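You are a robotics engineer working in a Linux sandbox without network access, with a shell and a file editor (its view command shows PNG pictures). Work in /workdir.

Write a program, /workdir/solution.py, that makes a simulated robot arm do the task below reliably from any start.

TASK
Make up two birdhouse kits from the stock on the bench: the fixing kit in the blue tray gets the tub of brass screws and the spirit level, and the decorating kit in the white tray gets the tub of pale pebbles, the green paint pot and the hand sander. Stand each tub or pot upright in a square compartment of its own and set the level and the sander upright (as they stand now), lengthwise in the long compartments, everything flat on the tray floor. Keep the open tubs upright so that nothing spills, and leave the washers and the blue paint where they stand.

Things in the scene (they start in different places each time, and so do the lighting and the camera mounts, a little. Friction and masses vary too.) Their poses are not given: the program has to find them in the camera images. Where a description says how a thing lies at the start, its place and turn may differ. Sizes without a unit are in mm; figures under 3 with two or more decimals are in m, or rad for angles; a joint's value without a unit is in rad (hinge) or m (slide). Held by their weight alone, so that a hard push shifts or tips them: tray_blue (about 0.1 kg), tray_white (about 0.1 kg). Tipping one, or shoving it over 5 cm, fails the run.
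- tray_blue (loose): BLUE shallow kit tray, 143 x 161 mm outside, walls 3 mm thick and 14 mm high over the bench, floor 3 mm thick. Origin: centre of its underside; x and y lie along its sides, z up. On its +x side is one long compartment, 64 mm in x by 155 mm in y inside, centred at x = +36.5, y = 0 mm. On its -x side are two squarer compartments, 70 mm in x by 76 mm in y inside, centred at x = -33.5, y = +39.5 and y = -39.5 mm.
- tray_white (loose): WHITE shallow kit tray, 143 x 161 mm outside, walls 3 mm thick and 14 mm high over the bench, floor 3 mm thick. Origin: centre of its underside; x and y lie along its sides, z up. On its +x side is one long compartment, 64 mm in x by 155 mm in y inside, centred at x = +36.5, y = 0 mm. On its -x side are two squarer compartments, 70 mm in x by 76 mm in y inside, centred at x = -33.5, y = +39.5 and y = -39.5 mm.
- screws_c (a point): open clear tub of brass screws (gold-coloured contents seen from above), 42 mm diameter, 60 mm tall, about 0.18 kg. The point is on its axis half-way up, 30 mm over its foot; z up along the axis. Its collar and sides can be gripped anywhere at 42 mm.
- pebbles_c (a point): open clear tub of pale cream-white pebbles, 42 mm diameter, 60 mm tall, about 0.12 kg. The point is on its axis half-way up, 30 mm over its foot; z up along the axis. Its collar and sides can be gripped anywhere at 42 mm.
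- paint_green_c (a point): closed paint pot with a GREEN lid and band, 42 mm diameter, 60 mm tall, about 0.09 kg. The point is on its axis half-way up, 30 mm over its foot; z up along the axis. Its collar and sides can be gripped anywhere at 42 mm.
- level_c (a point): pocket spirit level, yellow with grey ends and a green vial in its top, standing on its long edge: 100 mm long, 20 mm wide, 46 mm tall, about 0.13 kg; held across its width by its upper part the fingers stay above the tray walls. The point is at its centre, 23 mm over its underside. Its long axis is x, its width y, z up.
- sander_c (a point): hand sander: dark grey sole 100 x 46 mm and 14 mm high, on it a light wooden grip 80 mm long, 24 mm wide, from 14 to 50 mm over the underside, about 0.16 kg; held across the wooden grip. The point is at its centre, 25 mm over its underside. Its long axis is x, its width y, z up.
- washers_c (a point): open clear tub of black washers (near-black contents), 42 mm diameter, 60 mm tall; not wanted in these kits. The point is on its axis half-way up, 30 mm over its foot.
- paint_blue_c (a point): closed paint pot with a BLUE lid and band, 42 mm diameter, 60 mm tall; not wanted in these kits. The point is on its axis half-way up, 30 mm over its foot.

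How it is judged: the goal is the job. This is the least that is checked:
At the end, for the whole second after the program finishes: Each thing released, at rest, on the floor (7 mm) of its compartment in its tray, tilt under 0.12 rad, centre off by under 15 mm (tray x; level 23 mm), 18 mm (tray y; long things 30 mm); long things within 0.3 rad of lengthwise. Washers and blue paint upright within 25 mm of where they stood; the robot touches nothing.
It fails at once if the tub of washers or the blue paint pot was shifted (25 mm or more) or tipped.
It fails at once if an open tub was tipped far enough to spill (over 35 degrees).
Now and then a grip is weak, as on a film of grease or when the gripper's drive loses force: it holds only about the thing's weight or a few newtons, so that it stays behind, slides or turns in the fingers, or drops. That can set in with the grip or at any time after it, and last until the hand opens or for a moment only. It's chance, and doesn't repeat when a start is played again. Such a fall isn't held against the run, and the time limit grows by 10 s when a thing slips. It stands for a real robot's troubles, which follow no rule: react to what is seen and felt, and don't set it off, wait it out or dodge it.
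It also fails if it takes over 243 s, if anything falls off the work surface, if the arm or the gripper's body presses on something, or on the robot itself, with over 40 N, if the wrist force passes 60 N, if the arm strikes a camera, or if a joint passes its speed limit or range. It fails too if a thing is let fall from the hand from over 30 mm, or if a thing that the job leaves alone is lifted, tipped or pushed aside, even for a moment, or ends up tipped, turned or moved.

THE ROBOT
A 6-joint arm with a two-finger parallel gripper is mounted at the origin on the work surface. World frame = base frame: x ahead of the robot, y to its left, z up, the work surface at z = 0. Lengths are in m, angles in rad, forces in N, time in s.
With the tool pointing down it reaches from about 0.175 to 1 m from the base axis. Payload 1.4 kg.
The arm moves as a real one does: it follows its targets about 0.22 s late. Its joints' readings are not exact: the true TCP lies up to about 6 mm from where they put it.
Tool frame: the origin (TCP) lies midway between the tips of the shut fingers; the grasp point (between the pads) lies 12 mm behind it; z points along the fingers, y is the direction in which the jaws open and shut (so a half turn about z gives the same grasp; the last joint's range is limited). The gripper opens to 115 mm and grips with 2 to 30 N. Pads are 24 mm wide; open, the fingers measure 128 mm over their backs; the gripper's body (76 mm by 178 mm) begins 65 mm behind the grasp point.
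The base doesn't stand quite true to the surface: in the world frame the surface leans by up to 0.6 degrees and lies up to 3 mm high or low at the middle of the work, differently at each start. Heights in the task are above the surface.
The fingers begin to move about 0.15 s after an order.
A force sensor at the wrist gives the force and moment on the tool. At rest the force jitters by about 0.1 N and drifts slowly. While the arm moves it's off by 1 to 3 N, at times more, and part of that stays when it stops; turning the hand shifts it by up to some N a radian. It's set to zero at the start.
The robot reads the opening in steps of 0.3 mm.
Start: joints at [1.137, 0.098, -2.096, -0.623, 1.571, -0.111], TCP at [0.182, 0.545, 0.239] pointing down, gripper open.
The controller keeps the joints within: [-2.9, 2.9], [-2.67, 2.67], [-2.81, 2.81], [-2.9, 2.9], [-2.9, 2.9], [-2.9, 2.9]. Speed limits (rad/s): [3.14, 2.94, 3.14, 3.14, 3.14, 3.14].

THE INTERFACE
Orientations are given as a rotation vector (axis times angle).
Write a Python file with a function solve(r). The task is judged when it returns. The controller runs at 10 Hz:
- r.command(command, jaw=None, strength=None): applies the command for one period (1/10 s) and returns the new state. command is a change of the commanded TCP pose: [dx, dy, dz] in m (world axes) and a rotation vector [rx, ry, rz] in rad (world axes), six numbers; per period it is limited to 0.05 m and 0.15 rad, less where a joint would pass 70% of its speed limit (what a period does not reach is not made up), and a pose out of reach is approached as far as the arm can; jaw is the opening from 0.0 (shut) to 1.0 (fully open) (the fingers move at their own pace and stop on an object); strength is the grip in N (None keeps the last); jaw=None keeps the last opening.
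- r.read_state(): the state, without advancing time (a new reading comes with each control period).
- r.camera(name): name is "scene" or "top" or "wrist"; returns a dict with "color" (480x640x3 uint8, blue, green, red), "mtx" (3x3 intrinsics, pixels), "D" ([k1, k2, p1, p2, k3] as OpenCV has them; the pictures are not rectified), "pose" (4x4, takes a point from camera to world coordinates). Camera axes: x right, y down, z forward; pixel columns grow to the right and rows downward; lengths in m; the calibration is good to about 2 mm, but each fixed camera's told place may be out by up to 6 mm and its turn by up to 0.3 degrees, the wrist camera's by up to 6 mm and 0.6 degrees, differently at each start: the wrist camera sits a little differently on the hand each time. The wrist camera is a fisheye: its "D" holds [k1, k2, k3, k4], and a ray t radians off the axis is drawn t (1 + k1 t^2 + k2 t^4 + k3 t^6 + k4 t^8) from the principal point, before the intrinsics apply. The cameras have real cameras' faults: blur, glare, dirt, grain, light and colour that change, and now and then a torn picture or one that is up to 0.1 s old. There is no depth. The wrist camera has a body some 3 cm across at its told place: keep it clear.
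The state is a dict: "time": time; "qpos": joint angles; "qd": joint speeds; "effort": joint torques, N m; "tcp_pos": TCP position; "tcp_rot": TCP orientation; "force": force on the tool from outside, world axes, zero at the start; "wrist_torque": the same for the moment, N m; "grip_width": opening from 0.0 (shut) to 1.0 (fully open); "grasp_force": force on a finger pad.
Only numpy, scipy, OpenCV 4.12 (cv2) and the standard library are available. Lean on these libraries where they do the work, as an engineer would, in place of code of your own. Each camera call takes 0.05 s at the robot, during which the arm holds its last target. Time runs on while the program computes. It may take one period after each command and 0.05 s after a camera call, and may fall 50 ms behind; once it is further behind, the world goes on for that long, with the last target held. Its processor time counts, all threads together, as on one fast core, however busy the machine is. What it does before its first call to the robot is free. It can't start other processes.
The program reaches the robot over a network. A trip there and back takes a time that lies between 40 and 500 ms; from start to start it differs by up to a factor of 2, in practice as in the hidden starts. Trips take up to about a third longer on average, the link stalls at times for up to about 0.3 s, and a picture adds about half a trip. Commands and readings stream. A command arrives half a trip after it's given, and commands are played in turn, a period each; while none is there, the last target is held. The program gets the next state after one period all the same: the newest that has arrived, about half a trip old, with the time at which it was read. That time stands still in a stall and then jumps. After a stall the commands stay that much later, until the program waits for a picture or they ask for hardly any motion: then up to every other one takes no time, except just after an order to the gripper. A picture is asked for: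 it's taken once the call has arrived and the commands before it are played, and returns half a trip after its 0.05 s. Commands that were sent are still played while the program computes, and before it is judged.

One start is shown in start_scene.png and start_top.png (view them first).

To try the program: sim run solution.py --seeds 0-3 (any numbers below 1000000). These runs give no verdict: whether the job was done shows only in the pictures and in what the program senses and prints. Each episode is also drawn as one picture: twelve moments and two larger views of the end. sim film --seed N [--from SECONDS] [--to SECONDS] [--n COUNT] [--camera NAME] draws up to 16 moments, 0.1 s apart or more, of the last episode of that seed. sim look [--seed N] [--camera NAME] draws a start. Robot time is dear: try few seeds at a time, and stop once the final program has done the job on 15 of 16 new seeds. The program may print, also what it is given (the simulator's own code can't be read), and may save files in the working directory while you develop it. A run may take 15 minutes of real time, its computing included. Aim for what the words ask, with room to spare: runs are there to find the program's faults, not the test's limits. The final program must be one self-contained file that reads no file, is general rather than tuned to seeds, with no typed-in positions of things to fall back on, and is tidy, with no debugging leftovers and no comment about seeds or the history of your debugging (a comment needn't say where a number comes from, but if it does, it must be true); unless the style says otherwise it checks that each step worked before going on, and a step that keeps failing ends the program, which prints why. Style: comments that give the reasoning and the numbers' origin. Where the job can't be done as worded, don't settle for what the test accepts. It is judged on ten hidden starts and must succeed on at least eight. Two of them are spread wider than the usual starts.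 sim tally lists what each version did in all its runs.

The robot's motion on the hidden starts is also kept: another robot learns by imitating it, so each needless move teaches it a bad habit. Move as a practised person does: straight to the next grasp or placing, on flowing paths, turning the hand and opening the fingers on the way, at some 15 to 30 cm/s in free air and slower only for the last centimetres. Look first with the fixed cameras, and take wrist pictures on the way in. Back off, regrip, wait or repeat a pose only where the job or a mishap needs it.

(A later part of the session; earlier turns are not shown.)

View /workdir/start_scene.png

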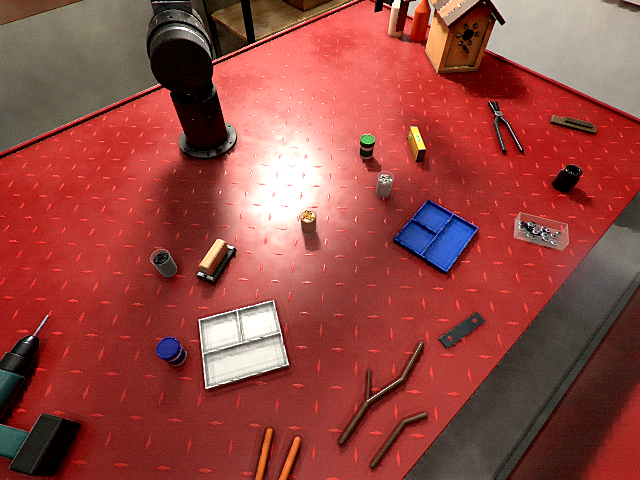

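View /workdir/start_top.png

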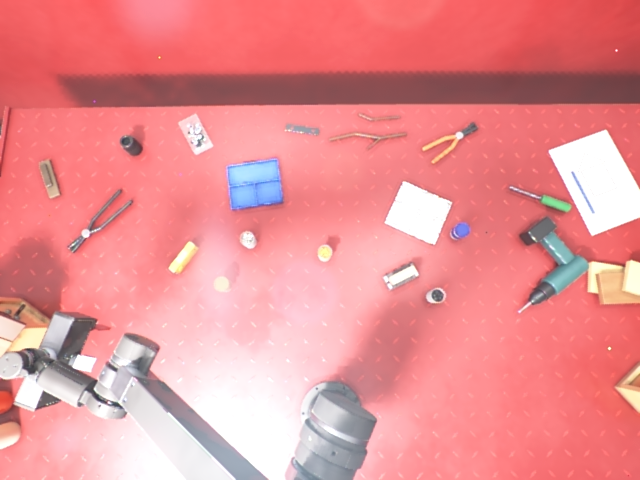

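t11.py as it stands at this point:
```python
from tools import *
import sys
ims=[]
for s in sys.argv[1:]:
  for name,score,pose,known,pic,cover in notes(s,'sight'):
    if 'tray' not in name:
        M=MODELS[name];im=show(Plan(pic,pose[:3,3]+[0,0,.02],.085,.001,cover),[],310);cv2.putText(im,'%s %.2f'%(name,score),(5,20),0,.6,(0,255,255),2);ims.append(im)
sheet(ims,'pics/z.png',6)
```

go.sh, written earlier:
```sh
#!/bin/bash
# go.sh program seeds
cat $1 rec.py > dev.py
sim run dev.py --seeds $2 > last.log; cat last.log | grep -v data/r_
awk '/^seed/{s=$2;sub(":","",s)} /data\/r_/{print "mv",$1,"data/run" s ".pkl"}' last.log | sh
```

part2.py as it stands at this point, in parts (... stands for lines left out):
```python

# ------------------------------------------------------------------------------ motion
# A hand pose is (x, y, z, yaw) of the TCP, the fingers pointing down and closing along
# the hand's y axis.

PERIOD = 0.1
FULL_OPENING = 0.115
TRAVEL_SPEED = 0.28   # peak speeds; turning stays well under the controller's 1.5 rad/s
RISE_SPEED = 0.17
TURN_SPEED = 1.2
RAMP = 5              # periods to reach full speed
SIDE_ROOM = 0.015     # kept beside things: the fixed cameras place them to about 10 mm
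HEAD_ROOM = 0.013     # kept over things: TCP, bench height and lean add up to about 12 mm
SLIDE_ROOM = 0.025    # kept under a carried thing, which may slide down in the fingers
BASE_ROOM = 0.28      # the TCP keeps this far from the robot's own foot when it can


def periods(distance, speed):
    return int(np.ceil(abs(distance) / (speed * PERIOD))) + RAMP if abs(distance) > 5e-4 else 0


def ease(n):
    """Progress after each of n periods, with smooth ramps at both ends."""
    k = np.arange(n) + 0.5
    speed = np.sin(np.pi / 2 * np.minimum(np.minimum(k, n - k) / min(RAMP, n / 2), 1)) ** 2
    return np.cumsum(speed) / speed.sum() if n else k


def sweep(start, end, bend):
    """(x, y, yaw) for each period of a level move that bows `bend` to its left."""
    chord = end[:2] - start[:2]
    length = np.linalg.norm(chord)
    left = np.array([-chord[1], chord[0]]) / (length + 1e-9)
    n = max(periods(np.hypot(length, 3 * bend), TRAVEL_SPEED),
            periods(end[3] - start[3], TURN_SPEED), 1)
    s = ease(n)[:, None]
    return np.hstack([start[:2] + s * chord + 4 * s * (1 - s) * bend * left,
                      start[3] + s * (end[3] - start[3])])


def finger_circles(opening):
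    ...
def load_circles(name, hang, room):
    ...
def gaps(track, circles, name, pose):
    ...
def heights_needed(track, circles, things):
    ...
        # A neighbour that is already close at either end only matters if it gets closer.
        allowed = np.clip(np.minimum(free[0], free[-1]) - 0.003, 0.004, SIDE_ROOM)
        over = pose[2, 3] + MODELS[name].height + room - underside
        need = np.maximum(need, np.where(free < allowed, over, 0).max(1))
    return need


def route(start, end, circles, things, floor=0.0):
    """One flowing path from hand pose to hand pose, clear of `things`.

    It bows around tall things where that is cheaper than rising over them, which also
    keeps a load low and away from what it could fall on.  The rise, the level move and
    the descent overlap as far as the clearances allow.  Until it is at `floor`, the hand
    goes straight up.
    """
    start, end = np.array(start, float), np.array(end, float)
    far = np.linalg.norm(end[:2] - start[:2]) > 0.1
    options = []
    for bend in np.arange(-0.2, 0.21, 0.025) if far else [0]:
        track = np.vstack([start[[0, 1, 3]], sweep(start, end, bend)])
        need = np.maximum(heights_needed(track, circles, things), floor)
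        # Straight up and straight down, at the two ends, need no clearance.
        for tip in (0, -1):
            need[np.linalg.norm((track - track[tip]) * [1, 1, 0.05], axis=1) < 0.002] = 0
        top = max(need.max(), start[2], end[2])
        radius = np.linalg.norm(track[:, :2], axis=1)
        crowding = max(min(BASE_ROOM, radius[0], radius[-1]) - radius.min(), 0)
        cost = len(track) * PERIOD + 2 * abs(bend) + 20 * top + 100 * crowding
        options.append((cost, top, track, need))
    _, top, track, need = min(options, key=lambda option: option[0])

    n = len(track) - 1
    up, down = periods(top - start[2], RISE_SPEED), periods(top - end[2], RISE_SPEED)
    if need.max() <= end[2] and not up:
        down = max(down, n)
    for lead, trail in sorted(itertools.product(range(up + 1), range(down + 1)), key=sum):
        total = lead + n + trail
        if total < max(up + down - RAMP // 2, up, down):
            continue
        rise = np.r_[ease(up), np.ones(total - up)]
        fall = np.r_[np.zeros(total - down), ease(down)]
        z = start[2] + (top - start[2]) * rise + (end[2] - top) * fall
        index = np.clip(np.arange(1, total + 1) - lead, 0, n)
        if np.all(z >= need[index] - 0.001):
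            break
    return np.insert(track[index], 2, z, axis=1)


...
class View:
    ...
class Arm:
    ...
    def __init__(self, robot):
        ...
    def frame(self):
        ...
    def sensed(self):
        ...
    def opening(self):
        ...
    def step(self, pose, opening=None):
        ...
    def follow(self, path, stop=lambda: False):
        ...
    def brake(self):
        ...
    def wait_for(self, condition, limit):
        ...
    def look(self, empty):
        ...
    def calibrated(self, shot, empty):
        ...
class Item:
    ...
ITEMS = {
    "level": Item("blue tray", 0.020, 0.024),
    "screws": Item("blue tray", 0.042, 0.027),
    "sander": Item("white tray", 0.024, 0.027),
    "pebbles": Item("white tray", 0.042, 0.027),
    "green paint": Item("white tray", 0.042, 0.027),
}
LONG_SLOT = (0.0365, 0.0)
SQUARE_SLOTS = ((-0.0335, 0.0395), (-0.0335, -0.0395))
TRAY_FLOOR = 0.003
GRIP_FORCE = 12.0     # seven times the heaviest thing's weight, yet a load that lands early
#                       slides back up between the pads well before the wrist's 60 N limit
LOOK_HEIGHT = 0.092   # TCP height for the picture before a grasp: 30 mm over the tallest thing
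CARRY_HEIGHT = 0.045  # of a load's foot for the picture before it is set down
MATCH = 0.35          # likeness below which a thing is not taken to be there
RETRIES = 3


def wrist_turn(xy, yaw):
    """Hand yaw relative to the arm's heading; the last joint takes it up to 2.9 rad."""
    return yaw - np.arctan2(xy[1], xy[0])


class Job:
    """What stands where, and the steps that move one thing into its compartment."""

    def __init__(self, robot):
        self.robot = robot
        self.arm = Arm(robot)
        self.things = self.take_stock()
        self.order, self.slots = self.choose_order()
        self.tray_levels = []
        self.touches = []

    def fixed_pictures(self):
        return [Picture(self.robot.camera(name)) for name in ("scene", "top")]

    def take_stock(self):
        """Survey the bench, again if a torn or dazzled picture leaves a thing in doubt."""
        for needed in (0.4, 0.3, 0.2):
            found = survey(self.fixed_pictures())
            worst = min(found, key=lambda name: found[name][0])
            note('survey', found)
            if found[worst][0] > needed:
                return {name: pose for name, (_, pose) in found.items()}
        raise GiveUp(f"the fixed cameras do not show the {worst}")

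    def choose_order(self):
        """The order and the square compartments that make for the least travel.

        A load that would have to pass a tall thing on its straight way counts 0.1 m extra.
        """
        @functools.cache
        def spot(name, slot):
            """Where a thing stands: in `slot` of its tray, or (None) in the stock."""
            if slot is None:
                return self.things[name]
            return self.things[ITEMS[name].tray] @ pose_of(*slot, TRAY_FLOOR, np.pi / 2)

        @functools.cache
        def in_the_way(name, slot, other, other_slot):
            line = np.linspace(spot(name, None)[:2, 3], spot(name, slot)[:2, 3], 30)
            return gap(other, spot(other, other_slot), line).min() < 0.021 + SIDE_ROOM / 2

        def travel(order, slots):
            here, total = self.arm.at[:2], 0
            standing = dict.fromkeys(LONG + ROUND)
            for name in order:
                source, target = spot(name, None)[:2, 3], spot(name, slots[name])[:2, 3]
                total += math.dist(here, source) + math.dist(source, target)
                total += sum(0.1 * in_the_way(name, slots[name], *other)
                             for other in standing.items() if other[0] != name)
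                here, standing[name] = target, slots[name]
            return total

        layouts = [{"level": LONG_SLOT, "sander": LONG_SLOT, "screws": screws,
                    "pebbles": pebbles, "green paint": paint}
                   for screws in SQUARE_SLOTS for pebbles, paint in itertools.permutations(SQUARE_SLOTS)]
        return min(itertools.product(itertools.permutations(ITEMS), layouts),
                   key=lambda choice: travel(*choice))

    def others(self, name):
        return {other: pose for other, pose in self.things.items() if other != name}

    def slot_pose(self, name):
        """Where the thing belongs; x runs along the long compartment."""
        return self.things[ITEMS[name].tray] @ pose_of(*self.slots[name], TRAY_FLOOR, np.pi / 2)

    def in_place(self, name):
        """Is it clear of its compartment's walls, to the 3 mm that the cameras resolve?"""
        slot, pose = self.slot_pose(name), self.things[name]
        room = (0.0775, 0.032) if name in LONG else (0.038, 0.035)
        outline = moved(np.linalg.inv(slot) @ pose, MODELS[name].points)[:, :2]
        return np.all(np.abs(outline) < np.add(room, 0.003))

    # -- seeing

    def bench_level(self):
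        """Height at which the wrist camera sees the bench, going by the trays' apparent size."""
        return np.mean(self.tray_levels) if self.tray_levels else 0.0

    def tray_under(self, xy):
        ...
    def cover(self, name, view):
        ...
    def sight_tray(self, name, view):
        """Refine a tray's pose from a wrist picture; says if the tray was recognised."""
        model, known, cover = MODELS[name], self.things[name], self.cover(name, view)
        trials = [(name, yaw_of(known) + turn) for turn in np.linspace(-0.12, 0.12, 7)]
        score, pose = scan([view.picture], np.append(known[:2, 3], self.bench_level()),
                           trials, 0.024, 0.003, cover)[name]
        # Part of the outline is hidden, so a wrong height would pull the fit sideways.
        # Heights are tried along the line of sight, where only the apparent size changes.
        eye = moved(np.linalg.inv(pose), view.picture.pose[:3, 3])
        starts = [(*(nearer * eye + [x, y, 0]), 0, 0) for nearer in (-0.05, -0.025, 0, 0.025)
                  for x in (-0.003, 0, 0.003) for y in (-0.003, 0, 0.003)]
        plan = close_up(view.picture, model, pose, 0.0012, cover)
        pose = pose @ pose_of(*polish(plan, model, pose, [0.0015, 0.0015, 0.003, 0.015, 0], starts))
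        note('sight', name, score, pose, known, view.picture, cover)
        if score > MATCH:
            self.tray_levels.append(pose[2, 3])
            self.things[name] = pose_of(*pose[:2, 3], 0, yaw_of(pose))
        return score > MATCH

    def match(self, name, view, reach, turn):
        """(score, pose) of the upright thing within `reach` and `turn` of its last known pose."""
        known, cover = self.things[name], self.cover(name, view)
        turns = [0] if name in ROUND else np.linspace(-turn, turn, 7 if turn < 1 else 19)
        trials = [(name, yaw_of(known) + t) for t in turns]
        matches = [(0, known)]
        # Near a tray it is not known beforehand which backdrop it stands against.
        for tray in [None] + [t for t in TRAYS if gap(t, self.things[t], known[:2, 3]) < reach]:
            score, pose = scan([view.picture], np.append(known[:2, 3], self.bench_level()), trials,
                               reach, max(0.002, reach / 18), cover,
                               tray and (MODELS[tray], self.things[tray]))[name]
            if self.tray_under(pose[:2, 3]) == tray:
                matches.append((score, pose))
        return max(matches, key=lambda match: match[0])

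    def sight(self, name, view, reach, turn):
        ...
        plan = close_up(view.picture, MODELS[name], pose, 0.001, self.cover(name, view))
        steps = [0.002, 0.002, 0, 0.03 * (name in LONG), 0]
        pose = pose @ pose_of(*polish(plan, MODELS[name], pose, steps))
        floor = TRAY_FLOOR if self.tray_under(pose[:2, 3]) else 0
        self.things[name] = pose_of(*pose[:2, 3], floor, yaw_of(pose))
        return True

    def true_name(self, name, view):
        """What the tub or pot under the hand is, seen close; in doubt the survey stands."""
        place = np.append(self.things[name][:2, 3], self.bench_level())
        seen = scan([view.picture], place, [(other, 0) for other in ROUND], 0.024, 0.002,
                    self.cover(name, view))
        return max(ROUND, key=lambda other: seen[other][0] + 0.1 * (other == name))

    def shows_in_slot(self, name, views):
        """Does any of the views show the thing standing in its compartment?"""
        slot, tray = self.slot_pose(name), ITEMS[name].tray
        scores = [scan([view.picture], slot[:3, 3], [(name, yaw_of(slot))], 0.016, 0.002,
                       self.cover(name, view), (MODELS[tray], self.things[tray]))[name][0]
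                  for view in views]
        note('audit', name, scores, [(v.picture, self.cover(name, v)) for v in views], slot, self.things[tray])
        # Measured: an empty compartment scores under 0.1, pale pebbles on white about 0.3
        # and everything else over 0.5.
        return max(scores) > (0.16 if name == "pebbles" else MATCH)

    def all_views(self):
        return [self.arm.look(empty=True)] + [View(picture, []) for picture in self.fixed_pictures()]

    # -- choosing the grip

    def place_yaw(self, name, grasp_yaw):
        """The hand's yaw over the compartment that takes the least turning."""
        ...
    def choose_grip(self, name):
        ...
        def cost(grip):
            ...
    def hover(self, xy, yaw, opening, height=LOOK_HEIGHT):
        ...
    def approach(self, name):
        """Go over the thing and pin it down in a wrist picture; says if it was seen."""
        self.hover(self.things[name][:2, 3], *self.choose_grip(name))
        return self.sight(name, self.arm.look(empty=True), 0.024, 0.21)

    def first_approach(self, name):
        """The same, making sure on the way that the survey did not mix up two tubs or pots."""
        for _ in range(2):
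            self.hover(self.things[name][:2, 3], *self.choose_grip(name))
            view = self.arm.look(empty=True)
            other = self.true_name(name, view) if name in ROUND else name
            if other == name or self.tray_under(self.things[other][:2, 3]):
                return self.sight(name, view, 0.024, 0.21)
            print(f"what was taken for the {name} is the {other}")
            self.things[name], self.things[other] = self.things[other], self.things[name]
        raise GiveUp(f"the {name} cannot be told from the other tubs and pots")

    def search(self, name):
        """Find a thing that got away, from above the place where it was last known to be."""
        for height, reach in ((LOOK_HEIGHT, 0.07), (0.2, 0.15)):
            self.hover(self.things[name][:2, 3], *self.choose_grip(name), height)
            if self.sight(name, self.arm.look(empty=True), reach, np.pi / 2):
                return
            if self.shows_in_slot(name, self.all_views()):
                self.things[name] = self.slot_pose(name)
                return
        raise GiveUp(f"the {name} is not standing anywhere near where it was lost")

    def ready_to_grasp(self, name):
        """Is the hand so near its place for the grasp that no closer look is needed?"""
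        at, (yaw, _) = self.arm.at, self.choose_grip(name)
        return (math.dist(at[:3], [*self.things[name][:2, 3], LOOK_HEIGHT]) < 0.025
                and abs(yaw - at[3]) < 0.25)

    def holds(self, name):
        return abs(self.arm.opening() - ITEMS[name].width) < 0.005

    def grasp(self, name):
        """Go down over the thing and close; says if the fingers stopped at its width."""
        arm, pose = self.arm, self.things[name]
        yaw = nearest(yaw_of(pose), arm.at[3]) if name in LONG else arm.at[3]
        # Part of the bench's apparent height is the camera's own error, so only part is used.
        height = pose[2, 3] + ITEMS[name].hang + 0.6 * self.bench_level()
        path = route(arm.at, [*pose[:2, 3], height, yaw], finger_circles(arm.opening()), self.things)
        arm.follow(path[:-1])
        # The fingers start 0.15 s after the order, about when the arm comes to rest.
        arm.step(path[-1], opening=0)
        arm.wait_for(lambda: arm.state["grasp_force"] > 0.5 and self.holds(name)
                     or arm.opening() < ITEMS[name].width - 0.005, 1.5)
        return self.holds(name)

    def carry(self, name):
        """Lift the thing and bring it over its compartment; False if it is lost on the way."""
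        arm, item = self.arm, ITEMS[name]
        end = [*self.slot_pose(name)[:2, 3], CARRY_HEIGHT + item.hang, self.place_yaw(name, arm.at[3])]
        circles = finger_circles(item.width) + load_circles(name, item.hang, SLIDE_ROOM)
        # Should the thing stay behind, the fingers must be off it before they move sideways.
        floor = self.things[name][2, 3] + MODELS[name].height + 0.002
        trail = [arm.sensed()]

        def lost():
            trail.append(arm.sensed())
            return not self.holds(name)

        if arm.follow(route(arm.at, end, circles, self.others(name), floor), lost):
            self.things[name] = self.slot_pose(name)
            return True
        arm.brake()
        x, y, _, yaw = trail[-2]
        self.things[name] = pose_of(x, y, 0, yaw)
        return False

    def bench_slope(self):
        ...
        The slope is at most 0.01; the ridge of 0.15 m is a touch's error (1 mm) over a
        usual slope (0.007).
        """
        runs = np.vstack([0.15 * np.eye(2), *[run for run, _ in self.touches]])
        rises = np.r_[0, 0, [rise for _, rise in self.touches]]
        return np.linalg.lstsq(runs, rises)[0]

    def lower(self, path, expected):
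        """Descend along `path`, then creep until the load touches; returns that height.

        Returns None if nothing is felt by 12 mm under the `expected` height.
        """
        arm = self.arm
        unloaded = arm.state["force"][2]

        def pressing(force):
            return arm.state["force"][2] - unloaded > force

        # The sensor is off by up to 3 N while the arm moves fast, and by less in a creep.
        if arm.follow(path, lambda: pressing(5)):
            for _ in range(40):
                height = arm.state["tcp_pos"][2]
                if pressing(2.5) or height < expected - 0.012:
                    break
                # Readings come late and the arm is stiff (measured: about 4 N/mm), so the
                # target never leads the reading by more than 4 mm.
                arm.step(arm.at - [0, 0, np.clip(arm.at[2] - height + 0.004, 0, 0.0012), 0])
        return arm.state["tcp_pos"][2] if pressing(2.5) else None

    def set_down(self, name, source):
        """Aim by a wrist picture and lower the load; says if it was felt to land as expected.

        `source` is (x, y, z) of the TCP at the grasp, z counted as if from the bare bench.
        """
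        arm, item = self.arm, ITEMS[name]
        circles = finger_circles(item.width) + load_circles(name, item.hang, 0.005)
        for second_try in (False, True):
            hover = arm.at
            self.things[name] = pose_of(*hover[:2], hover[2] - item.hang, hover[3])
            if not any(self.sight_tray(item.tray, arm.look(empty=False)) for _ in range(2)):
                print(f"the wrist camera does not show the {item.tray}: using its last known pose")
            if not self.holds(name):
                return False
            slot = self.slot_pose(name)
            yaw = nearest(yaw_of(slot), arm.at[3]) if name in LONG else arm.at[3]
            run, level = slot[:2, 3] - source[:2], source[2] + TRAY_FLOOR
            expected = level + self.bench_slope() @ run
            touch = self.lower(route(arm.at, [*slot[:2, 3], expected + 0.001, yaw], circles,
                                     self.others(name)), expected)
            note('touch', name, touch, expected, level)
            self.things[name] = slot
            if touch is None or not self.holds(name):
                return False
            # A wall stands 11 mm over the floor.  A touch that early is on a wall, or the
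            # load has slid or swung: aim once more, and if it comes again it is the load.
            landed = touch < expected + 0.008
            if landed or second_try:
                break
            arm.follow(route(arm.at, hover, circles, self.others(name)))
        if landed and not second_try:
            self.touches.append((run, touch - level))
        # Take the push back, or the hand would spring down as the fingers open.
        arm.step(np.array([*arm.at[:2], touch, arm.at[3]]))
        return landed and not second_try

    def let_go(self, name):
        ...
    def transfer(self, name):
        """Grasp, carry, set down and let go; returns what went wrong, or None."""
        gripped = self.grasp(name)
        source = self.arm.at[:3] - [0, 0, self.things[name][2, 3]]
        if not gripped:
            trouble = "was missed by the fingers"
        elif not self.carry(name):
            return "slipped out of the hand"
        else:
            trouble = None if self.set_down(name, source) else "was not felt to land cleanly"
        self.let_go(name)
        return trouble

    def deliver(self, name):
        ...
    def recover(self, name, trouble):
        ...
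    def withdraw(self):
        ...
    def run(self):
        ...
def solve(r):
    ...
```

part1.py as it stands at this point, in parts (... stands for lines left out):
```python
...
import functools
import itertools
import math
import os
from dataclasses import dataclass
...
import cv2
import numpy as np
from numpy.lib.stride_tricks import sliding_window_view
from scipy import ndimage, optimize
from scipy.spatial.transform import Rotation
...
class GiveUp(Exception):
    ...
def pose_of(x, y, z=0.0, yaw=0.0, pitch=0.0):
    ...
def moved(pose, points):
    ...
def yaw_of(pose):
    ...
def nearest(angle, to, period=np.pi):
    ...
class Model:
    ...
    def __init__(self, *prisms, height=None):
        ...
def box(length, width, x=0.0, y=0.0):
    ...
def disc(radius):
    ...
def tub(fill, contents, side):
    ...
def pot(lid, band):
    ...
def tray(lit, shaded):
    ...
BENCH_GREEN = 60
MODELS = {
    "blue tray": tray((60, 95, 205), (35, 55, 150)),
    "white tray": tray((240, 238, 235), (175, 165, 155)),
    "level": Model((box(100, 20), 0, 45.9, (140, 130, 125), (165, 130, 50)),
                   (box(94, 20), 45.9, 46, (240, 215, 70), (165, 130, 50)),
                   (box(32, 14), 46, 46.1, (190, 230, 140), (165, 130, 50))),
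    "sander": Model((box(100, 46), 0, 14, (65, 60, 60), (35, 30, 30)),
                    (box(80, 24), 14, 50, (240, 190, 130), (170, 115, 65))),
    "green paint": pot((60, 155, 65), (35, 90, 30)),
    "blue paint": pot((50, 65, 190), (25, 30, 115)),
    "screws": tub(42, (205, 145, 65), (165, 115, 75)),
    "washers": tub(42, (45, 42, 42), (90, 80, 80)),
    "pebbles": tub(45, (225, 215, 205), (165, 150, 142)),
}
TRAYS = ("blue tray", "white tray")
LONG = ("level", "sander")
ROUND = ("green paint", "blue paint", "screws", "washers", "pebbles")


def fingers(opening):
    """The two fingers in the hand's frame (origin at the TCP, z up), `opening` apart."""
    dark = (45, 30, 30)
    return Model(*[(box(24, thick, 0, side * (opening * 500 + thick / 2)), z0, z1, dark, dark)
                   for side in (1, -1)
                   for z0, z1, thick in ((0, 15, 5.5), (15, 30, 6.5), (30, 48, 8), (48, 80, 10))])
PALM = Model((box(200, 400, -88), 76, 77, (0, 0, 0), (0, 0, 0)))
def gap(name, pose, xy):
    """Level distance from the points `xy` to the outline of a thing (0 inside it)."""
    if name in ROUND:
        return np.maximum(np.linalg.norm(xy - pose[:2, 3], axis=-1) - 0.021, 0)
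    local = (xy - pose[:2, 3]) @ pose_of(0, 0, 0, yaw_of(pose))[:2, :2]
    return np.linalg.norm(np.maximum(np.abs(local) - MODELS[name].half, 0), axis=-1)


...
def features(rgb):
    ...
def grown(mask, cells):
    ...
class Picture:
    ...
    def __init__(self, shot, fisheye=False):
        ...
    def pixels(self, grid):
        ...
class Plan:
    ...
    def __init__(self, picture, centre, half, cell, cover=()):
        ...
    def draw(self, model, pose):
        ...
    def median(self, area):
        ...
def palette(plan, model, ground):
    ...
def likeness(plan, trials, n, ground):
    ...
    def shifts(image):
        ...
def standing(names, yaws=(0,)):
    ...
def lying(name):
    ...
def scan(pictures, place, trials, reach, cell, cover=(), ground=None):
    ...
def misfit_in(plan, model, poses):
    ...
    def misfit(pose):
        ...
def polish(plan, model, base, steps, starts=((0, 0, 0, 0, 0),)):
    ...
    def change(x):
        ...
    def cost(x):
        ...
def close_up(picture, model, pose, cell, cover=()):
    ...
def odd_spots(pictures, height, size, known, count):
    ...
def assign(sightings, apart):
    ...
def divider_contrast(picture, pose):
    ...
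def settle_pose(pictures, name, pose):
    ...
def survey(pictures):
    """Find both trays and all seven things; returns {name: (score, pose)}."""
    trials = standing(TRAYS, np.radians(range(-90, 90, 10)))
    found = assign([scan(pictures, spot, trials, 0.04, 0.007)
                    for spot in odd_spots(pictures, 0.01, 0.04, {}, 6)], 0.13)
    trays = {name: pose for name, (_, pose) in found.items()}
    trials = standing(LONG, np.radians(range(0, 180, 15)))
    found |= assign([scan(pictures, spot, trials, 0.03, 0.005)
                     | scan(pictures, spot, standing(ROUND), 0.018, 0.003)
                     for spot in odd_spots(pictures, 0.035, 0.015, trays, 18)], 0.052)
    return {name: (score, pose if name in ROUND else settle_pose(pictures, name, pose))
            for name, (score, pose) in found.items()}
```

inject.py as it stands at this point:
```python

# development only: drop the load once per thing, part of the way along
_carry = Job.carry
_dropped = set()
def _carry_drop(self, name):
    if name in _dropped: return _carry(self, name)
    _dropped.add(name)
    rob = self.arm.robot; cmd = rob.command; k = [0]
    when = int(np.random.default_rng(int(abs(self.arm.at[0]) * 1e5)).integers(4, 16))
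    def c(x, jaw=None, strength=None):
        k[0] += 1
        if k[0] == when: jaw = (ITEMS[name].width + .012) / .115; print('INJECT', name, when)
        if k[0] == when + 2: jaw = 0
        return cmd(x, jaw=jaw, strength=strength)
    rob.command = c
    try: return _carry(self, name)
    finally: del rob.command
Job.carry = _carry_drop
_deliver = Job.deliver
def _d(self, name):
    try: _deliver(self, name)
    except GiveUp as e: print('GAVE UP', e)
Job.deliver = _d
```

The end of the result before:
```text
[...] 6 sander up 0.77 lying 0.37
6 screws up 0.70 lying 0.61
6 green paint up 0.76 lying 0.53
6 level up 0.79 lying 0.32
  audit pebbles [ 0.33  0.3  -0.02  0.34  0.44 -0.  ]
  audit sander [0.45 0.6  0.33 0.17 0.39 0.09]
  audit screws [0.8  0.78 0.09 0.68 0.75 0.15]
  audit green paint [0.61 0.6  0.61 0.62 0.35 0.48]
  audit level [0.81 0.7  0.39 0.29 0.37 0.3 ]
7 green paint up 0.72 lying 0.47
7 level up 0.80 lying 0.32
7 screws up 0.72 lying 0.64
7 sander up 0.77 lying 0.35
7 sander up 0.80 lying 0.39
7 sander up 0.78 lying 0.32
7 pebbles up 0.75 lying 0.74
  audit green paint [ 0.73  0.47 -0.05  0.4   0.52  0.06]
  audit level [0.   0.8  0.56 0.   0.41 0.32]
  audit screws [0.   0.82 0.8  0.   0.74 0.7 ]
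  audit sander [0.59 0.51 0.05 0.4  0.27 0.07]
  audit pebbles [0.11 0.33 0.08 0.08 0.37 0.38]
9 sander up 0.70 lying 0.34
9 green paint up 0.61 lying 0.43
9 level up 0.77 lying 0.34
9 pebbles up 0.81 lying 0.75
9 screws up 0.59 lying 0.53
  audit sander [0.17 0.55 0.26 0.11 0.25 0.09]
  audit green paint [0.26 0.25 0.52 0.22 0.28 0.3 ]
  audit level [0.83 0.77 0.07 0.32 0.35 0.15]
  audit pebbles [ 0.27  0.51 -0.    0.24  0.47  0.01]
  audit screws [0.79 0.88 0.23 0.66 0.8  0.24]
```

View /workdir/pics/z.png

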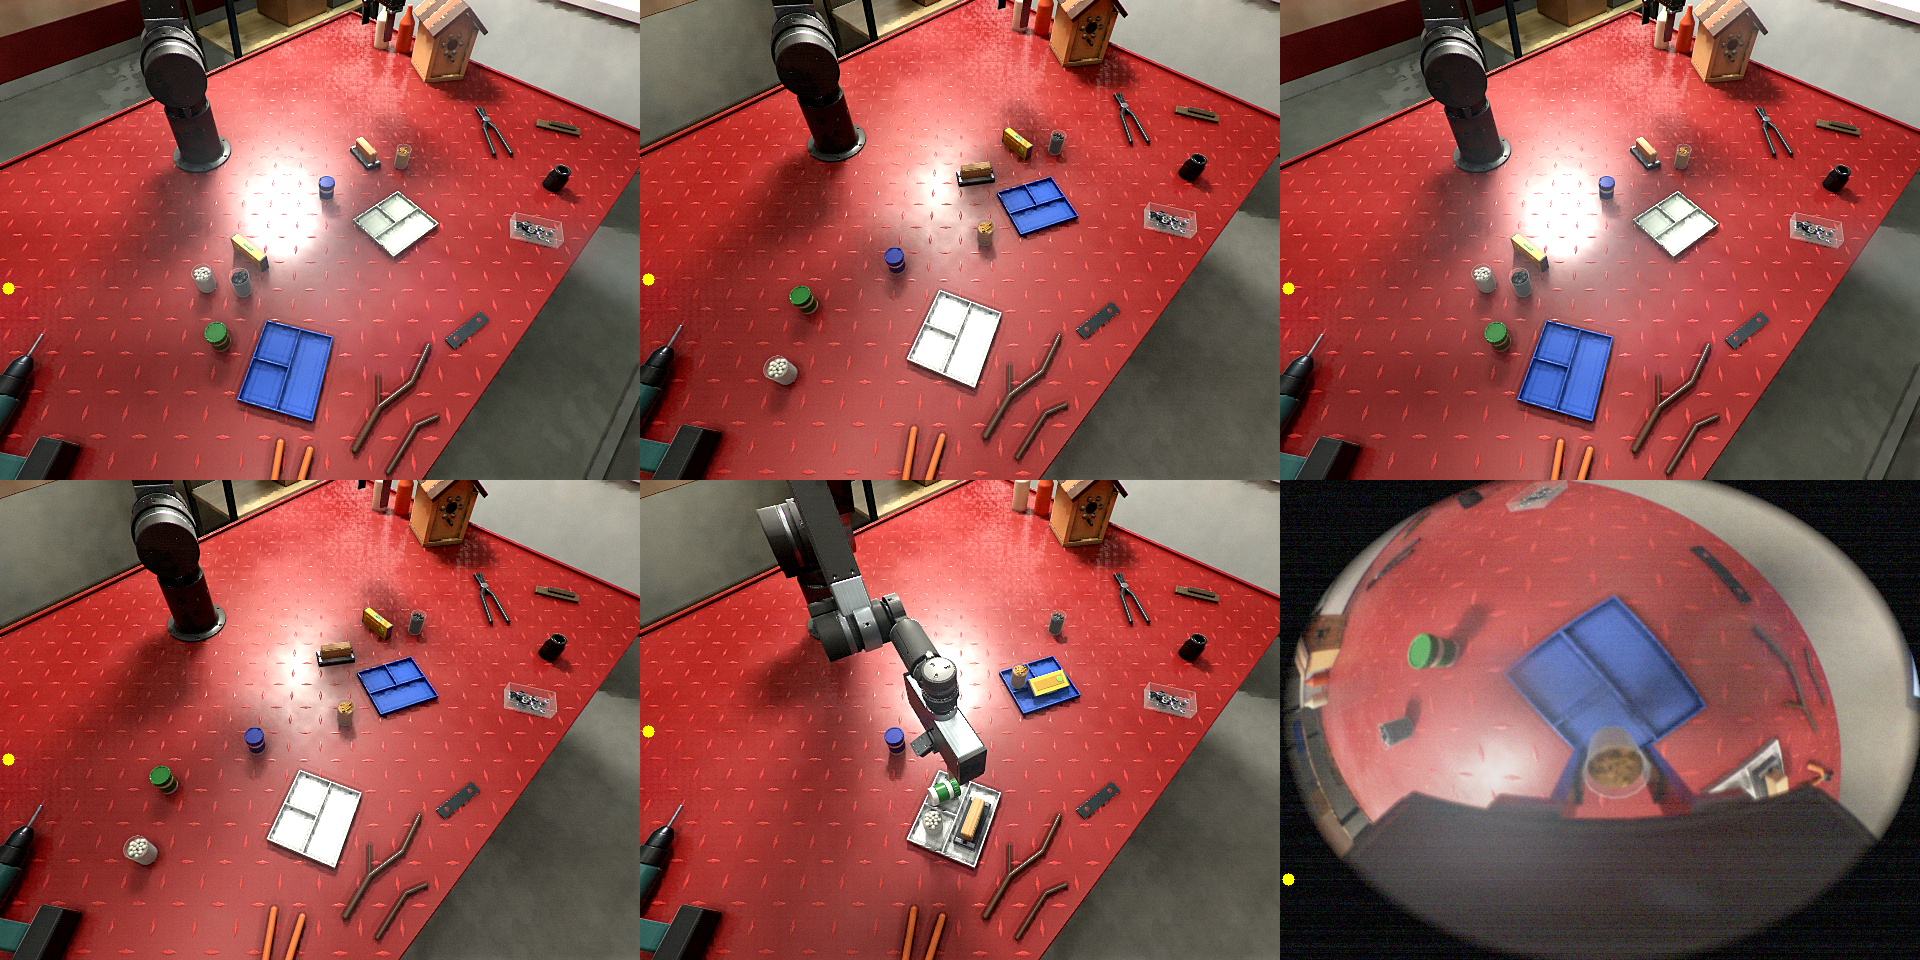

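```bash
cd /workdir; python3 - <<'E'
s=open('part2.py').read()
def rep(a,b):
    global s
    assert s.count(a)==1,(s.count(a),a); s=s.replace(a,b)
def between(a,b,new):
    global s
    i=s.index(a);j=s.index(b,i);s=s[:i]+new+s[j:]
rep('''TRAVEL_SPEED = 0.28   # peak speeds; turning stays well under the controller's 1.5 rad/s
RISE_SPEED = 0.17
TURN_SPEED = 1.2
''','''TRAVEL_SPEED = 0.28   # peak speed of the empty hand
CARRY_SPEED = 0.18    # slower, as a load that is dropped is toppled by its own forward speed
RISE_SPEED = 0.17
TURN_SPEED = 1.2      # under the controller's limit of 0.15 rad a period
''')
rep("def sweep(start, end, bend):","def sweep(start, end, bend, speed):")
rep("3 * bend), TRAVEL_SPEED)","3 * bend), speed)")
rep("def route(start, end, circles, things, floor=0.0):","def route(start, end, circles, things, speed=TRAVEL_SPEED, floor=0.0, funnel=0.002):")
rep('''Until it is at `floor`, the hand
    goes straight up.''','''The hand goes straight up until it
    is at `floor`, and may come down to `end` once it is within `funnel` of it.''')
rep("sweep(start, end, bend)])","sweep(start, end, bend, speed)])")
rep('''        for tip in (0, -1):
            need[np.linalg.norm((track - track[tip]) * [1, 1, 0.05], axis=1) < 0.002] = 0
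''','''        # A turn counts by how far it swings the ends of a long thing, 50 mm out.
        for tip, within in ((0, 0.002), (-1, funnel)):
            need[np.linalg.norm((track - track[tip]) * [1, 1, 0.05], axis=1) < within] = 0
''')
rep('''        radius = np.linalg.norm(track[:, :2], axis=1)
        crowding = max(min(BASE_ROOM, radius[0], radius[-1]) - radius.min(), 0)
        cost = len(track) * PERIOD + 2 * abs(bend) + 20 * top + 100 * crowding
''','''        # No bow may lead nearer to the robot's foot, or further into the unsurveyed
        # clutter at the sides of the bench, than the ends of the move already are.
        radius, aside = np.linalg.norm(track[:, :2], axis=1), np.abs(track[:, 1])
        straying = (max(min(BASE_ROOM, radius[0], radius[-1]) - radius.min(), 0)
                    + max(aside.max() - max(WORK_HALF_WIDTH, aside[0], aside[-1]), 0))
        cost = len(track) * PERIOD + 2 * abs(bend) + 20 * top + 100 * straying
''')
rep("BASE_ROOM = 0.28      # the TCP keeps this far from the robot's own foot when it can","BASE_ROOM = 0.28      # from the base axis: the nearest reach, 0.175, plus half the hand\nWORK_HALF_WIDTH = 0.4")
rep("CARRY_HEIGHT = 0.045  # of a load's foot for the picture before it is set down","""AIM_HEIGHT = 0.025    # of a load's foot for the picture before it is set down: 11 mm over the
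#                       walls, yet so low that a load that slips now only slides to the floor""")
rep("trials = [(name, yaw_of(known) + turn) for turn in np.linspace(-0.12, 0.12, 7)]","trials = standing([name], yaw_of(known) + np.linspace(-0.12, 0.12, 7))")
rep("[(other, 0) for other in ROUND]","standing(ROUND)")
between("    def in_place(self","    # -- seeing",'''    def in_place(self, name):
        """Is its whole outline inside its compartment's walls?"""
        inside = np.linalg.inv(self.slot_pose(name)) @ self.things[name]
        if name in LONG:
            return np.all(np.abs(moved(inside, MODELS[name].points)[:, :2]) < LONG_ROOM)
        return np.all(np.abs(inside[:2, 3]) + RADIUS < SQUARE_ROOM)

''')
rep("TRAY_FLOOR = 0.003","LONG_ROOM = (0.0775, 0.032)   # half sizes of the compartments, along and across the long one\nSQUARE_ROOM = (0.038, 0.035)\nTRAY_FLOOR = 0.003")
s=s.replace("< 0.021 + SIDE_ROOM / 2","< RADIUS + SIDE_ROOM / 2")
between("    def match(self","    def true_name",'''    def match(self, name, view, trials, reach):
        """(score, pose) of the best of `trials` within `reach` of the thing's last known place."""
        known, cover = self.things[name], self.cover(name, view)
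        matches = [(0, known)]
        # Near a tray it is not known beforehand which backdrop it stands against.
        for tray in [None] + [t for t in TRAYS if gap(t, self.things[t], known[:2, 3]) < reach]:
            score, pose = scan([view.picture], np.append(known[:2, 3], self.bench_level()), trials,
                               reach, max(0.002, reach / 18), cover,
                               tray and (MODELS[tray], self.things[tray]))[name]
            if self.tray_under(moved(pose, [0, 0, MODELS[name].height / 2])[:2]) == tray:
                matches.append((score, pose))
        return max(matches, key=lambda match: match[0])

    def sight(self, name, view, reach, turns):
        """Update a standing thing's pose from a wrist picture; returns the score of the match."""
        yaws = yaw_of(self.things[name]) + turns if name in LONG else [0]
        score, pose = self.match(name, view, standing([name], yaws), reach)
        note('sight', name, score, pose, self.things[name], view.picture, self.cover(name, view))
        if score > MATCH:
            plan = close_up(view.picture, MODELS[name], pose, 0.001, self.cover(name, view))
            steps = [0.002, 0.002, 0, 0.03 * (name in LONG), 0]
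            pose = pose @ pose_of(*polish(plan, MODELS[name], pose, steps))
            floor = TRAY_FLOOR if self.tray_under(pose[:2, 3]) else 0
            self.things[name] = pose_of(*pose[:2, 3], floor, yaw_of(pose))
        return score

    def pin_down(self, name, view):
        """Refine the pose of the thing under the hand; says if it was recognised there.

        The picture is taken again if it shows the thing further off than the survey's
        errors explain, as a torn one might.
        """
        expected = self.things[name][:2, 3]
        turns = np.linspace(-0.21, 0.21, 7)
        if (self.sight(name, view, 0.024, turns) > MATCH
                and math.dist(self.things[name][:2, 3], expected) < 0.017):
            return True
        return self.sight(name, self.arm.look(empty=True), 0.03, turns) > MATCH

''')
between("    def shows_in_slot(self","    def all_views",'''    def shows_in_slot(self, name, views):
        """Does any of the views show the thing standing in its compartment?"""
        slot, tray = self.slot_pose(name), ITEMS[name].tray
        upright, fallen = (max(scan([view.picture], slot[:3, 3], trials, 0.018, 0.003,
                                    self.cover(name, view), (MODELS[tray], self.things[tray]))[name][0]
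                               for view in views)
                           for trials in (standing([name], [yaw_of(slot)]), lying(name)))
        note('audit', name, [upright, fallen], [(v.picture, self.cover(name, v)) for v in views], slot, self.things[tray])
        # Measured: an empty compartment scores under 0.1, pale pebbles on white 0.2 to 0.5
        # and everything else over 0.45.
        return upright > (0.14 if name == "pebbles" else 0.3) and not toppled(upright, fallen)

''')
rep('''class Job:''','''def toppled(upright, fallen):
    """Do the scores say that a thing lies?  A standing tub looks much like a lying one."""
    return fallen > max(upright + 0.08, 0.55)


class Job:''')
rep("return self.sight(name, self.arm.look(empty=True), 0.024, 0.21)","return self.pin_down(name, self.arm.look(empty=True))")
rep("return self.sight(name, view, 0.024, 0.21)","return self.pin_down(name, view)")
between("    def search(self","    def ready_to_grasp",'''    def search(self, name):
        """Find a thing that got away, from above the place where it was last known to be."""
        tray = ITEMS[name].tray
        for height, reach in ((LOOK_HEIGHT, 0.08), (0.2, 0.16)):
            self.hover(self.things[name][:2, 3], *self.choose_grip(name), height)
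            view = self.arm.look(empty=True)
            fallen, _ = self.match(name, view, lying(name), reach)
            upright = self.sight(name, view, reach, np.radians(range(-90, 90, 10)))
            note('fallen', name, round(fallen, 2))
            if toppled(upright, fallen):
                raise GiveUp(f"the {name} has fallen over, and this program cannot stand it up")
            if self.tray_under(self.things[name][:2, 3]) == tray:
                self.sight_tray(tray, view)
            # Anything of the right colour makes a weak match, so a find must be a good one.
            if upright > MATCH + 0.1:
                return
            if self.shows_in_slot(name, self.all_views()):
                self.things[name] = self.slot_pose(name)
                return
        raise GiveUp(f"the {name} is not standing anywhere near where it was lost")

''')
rep('''        end = [*self.slot_pose(name)[:2, 3], CARRY_HEIGHT + item.hang, self.place_yaw(name, arm.at[3])]
''','''        end = [*self.slot_pose(name)[:2, 3], source[2] + AIM_HEIGHT, self.place_yaw(name, arm.at[3])]
''')
rep("def carry(self, name):","def carry(self, name, source):");rep("self.carry(name):","self.carry(name, source):")
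rep('''        if arm.follow(route(arm.at, end, circles, self.others(name), floor), lost):
            self.things[name] = self.slot_pose(name)
''','''        path = route(arm.at, end, circles, self.others(name), CARRY_SPEED, floor, funnel=0.012)
        if arm.follow(path, lost):
''')
rep('''        """Aim by a wrist picture and lower the load; says if it was felt to land as expected.

        `source` is (x, y, z) of the TCP at the grasp, z counted as if from the bare bench.
        """''','''        """Aim by a wrist picture and lower the load; says if it was felt to land as expected."""''')
rep("        source = self.arm.at[:3]","        # Where the TCP was at the grasp, its height counted as if on the bare bench.\n        source = self.arm.at[:3]")
rep("def lower(self, path, expected):","def lower(self, name, path, expected):")
rep("Returns None if nothing is felt by 12 mm under the `expected` height.","Returns None if the load is lost, or not felt by 12 mm under the `expected` height.")
rep("lambda: pressing(5)):","lambda: pressing(5) or not self.holds(name)):")
rep("if pressing(2.5) or height < expected - 0.012:","if pressing(2.5) or height < expected - 0.012 or not self.holds(name):")
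rep("if pressing(2.5) else None","if pressing(2.5) and self.holds(name) else None")
rep('''            touch = self.lower(route(arm.at, [*slot[:2, 3], expected + 0.001, yaw], circles,
                                     self.others(name)), expected)''','''            path = route(arm.at, [*slot[:2, 3], expected + 0.001, yaw], circles, self.others(name))
            touch = self.lower(name, path, expected)''')
rep("if touch is None or not self.holds(name):","if touch is None:")
between("        for needed in (0.4","    def choose_order",'''        def worst(found):
            return min((score, name) for name, (score, _) in found.items())

        surveys = []
        while len(surveys) < 3 and not any(worst(found)[0] > MATCH for found in surveys):
            surveys.append(survey(self.fixed_pictures()))
            note('survey', surveys[-1])
        best = max(surveys, key=worst)
        # A weak match is still worth a look: the wrist camera confirms it before the grasp.
        if worst(best)[0] < 0.15:
            raise GiveUp(f"the fixed cameras do not show the {worst(best)[1]}")
        return {name: pose for name, (_, pose) in best.items()}

''')
s=s.replace('''a thing in doubt."""
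        def worst''','''a thing in doubt."""

        def worst''')
open('part2.py','w').write(s)
s=open('part1.py').read()
rep('axis=-1) - 0.021, 0)','axis=-1) - RADIUS, 0)')
rep('"washers", "pebbles")\n','"washers", "pebbles")\nRADIUS = 0.021\n')
open('part1.py','w').write(s)
s=open('inject.py').read()
s=s.replace("(self, name):\n    if name in _dropped: return _carry(self, name)","(self, name, src):\n    if name in _dropped: return _carry(self, name, src)").replace("try: return _carry(self, name)","try: return _carry(self, name, src)").replace("integers(4, 16)","integers(8, 18)")
s=s.replace("print('GAVE UP', e)","print('GAVE UP', e); self.order = [n for n in self.order if n != name]")
open('inject.py','w').write(s)
E
cat part1.py part2.py > work.py; cat work.py inject.py > work_inj.py; ./go.sh work_inj.py 12-13;  python3 t11.py 12 13
```

View /workdir/pics/z.png

```text
seed 12: ran (81.26 s, 1.91 s of it while the program computed)
  peaks (forces smoothed over 0.04 s; joint_speed as a share of its limit): {'wrist_N': 17.31, 'joint_speed': 0.42}
  printed:
    survey [0.86 0.86 0.68 0.75 0.76 0.62 0.81 0.85 0.66]
    4.0 sight pebbles 0.76 [-6. -2.  0.] 0.00
    INJECT pebbles 16
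    the pebbles slipped out of the hand
    9.3 sight pebbles 0.76 [  8.9 -13.3   0. ] 0.16
    fallen pebbles 0.72
    13.6 sight white tray 0.76 [-5.5  3.5  1.1] -0.00
         touch-exp 1.4 exp-level 0.0
    18.2 sight level 0.80 [-8.   2.   1.1] 0.07
    INJECT level 11
    the level slipped out of the hand
    22.5 sight level 0.78 [0.  0.  1.1] 0.00
    fallen level 0.32
    28.5 sight blue tray 0.81 [-3.   0.1  0.6] -0.00
         touch-exp 2.7 exp-level 1.5
    32.8 sight screws 0.70 [0.  6.  0.8] 0.00
    INJECT screws 16
    the screws slipped out of the hand
    38.4 sight screws 0.68 [17.8  4.4  0.8] 1.36
    fallen screws 0.6
    42.3 sight blue tray 0.78 [0.4 0.3 1.1] 0.00
         touch-exp 1.5 exp-level -0.1
    46.4 sight sander 0.80 [-2.   0.   0.9] 0.00
    INJECT sander 13
    the sander slipped out of the hand
    51.7 sight sander 0.68 [4.4 8.9 0.9] 0.00
    fallen sander 0.37
    the sander slipped out of the hand
    56.1 sight sander 0.68 [4.4 0.  0.9] 0.00
    fallen sander 0.36
    60.6 sight white tray 0.78 [ 1.2 -1.7  1.5] 0.01
         touch-exp 0.8 exp-level 0.1
    65.4 sight green paint 0.78 [-4.  -2.   1.1] 0.00
    INJECT green paint 9
    the green paint slipped out of the hand
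    70.3 sight green paint 0.69 [17.8 -8.9  1.1] 1.50
    fallen green paint 0.5
    74.9 sight white tray 0.78 [0.1 0.2 3.1] -0.00
         touch-exp 0.4 exp-level 2.1
    audit pebbles [0.19 0.26]
    audit level [0.84 0.42]
    audit screws [0.83 0.75]
    audit sander [0.68 0.53]
    audit green paint [0.77 0.47]
    both kits are made up
    mount [[4.4, -0.4], [2.7, -0.8], [3.6, -0.6], [3.4, -0.6], [3.2, -0.7], [2.1, -1.2], [3.4, -0.5], [3.3, -0.4], [2.9, -0.1], [3.2, -0.2], [2.7, -0.6], [3.0, -0.7], [3.1, -0.6]]
seed 13: ran (58.85 s, 1.92 s of it while the program computed)
  peaks (forces smoothed over 0.04 s; joint_speed as a share of its limit): {'wrist_N': 17.31, 'joint_speed': 0.31}
  printed:
    survey [0.83 0.75 0.75 0.73 0.67 0.63 0.73 0.79 0.74]
    4.0 sight green paint 0.82 [-4. -2.  0.] 0.00
    INJECT green paint 13
    the green paint slipped out of the hand
    9.2 sight green paint 0.77 [ 4.4 -8.9  0. ] -0.45
    fallen green paint 0.56
    13.0 sight white tray 0.86 [-4.  -0.3 -1. ] -0.01
         touch-exp 0.1 exp-level 0.0
    17.2 sight pebbles 0.80 [-6. -4. -1.] 0.00
    INJECT pebbles 8
    the pebbles slipped out of the hand
    21.9 sight pebbles 0.83 [ 0.   8.9 -1. ] -0.31
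    fallen pebbles 0.75
    25.6 sight white tray 0.84 [-0.  -0.1 -1. ] -0.00
         touch-exp 0.5 exp-level 0.0
    29.7 sight sander 0.85 [-4.  0. -1.] 0.00
    INJECT sander 10
    the sander slipped out of the hand
    34.6 sight sander 0.62 [ 0.   4.4 -1. ] 0.00
    fallen sander 0.37
    38.5 sight white tray 0.83 [ 0.6  0.8 -1.6] -0.00
         touch-exp -3.1 exp-level 0.2
    44.1 sight level 0.85 [-2.   2.  -1.2] -0.07
    INJECT level 12
    the level slipped out of the hand
    49.2 sight level 0.52 [-22.2 -31.1  -1.2] 0.17
    fallen level 0.78
    GAVE UP the level has fallen over, and this program cannot stand it up
    50.8 sight screws 0.77 [ 0.   4.  -1.2] 0.00
    INJECT screws 10
    the screws slipped out of the hand
    55.3 sight screws 0.60 [  0.  -53.3  -1.2] -1.44
    fallen screws 0.7
    GAVE UP the screws has fallen over, and this program cannot stand it up
    audit green paint [0.61 0.62]
    audit pebbles [0.41 0.48]
    audit sander [0.66 0.51]
    both kits are made up
    mount [[1.6, -3.9], [1.2, -3.5], [2.0, -4.2], [1.3, -4.1], [1.2, -3.8], [-0.1, -3.0], [1.8, -2.8], [0.0, -3.6], [0.4, -3.8], [-8.5, -4.9], [-8.5, -5.0], [-7.9, -4.4]]
seed 12 drawn, picture: /workdir/pics/film_36_12.png
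seed 13 drawn, picture: /workdir/pics/film_36_13.png
2 run
```

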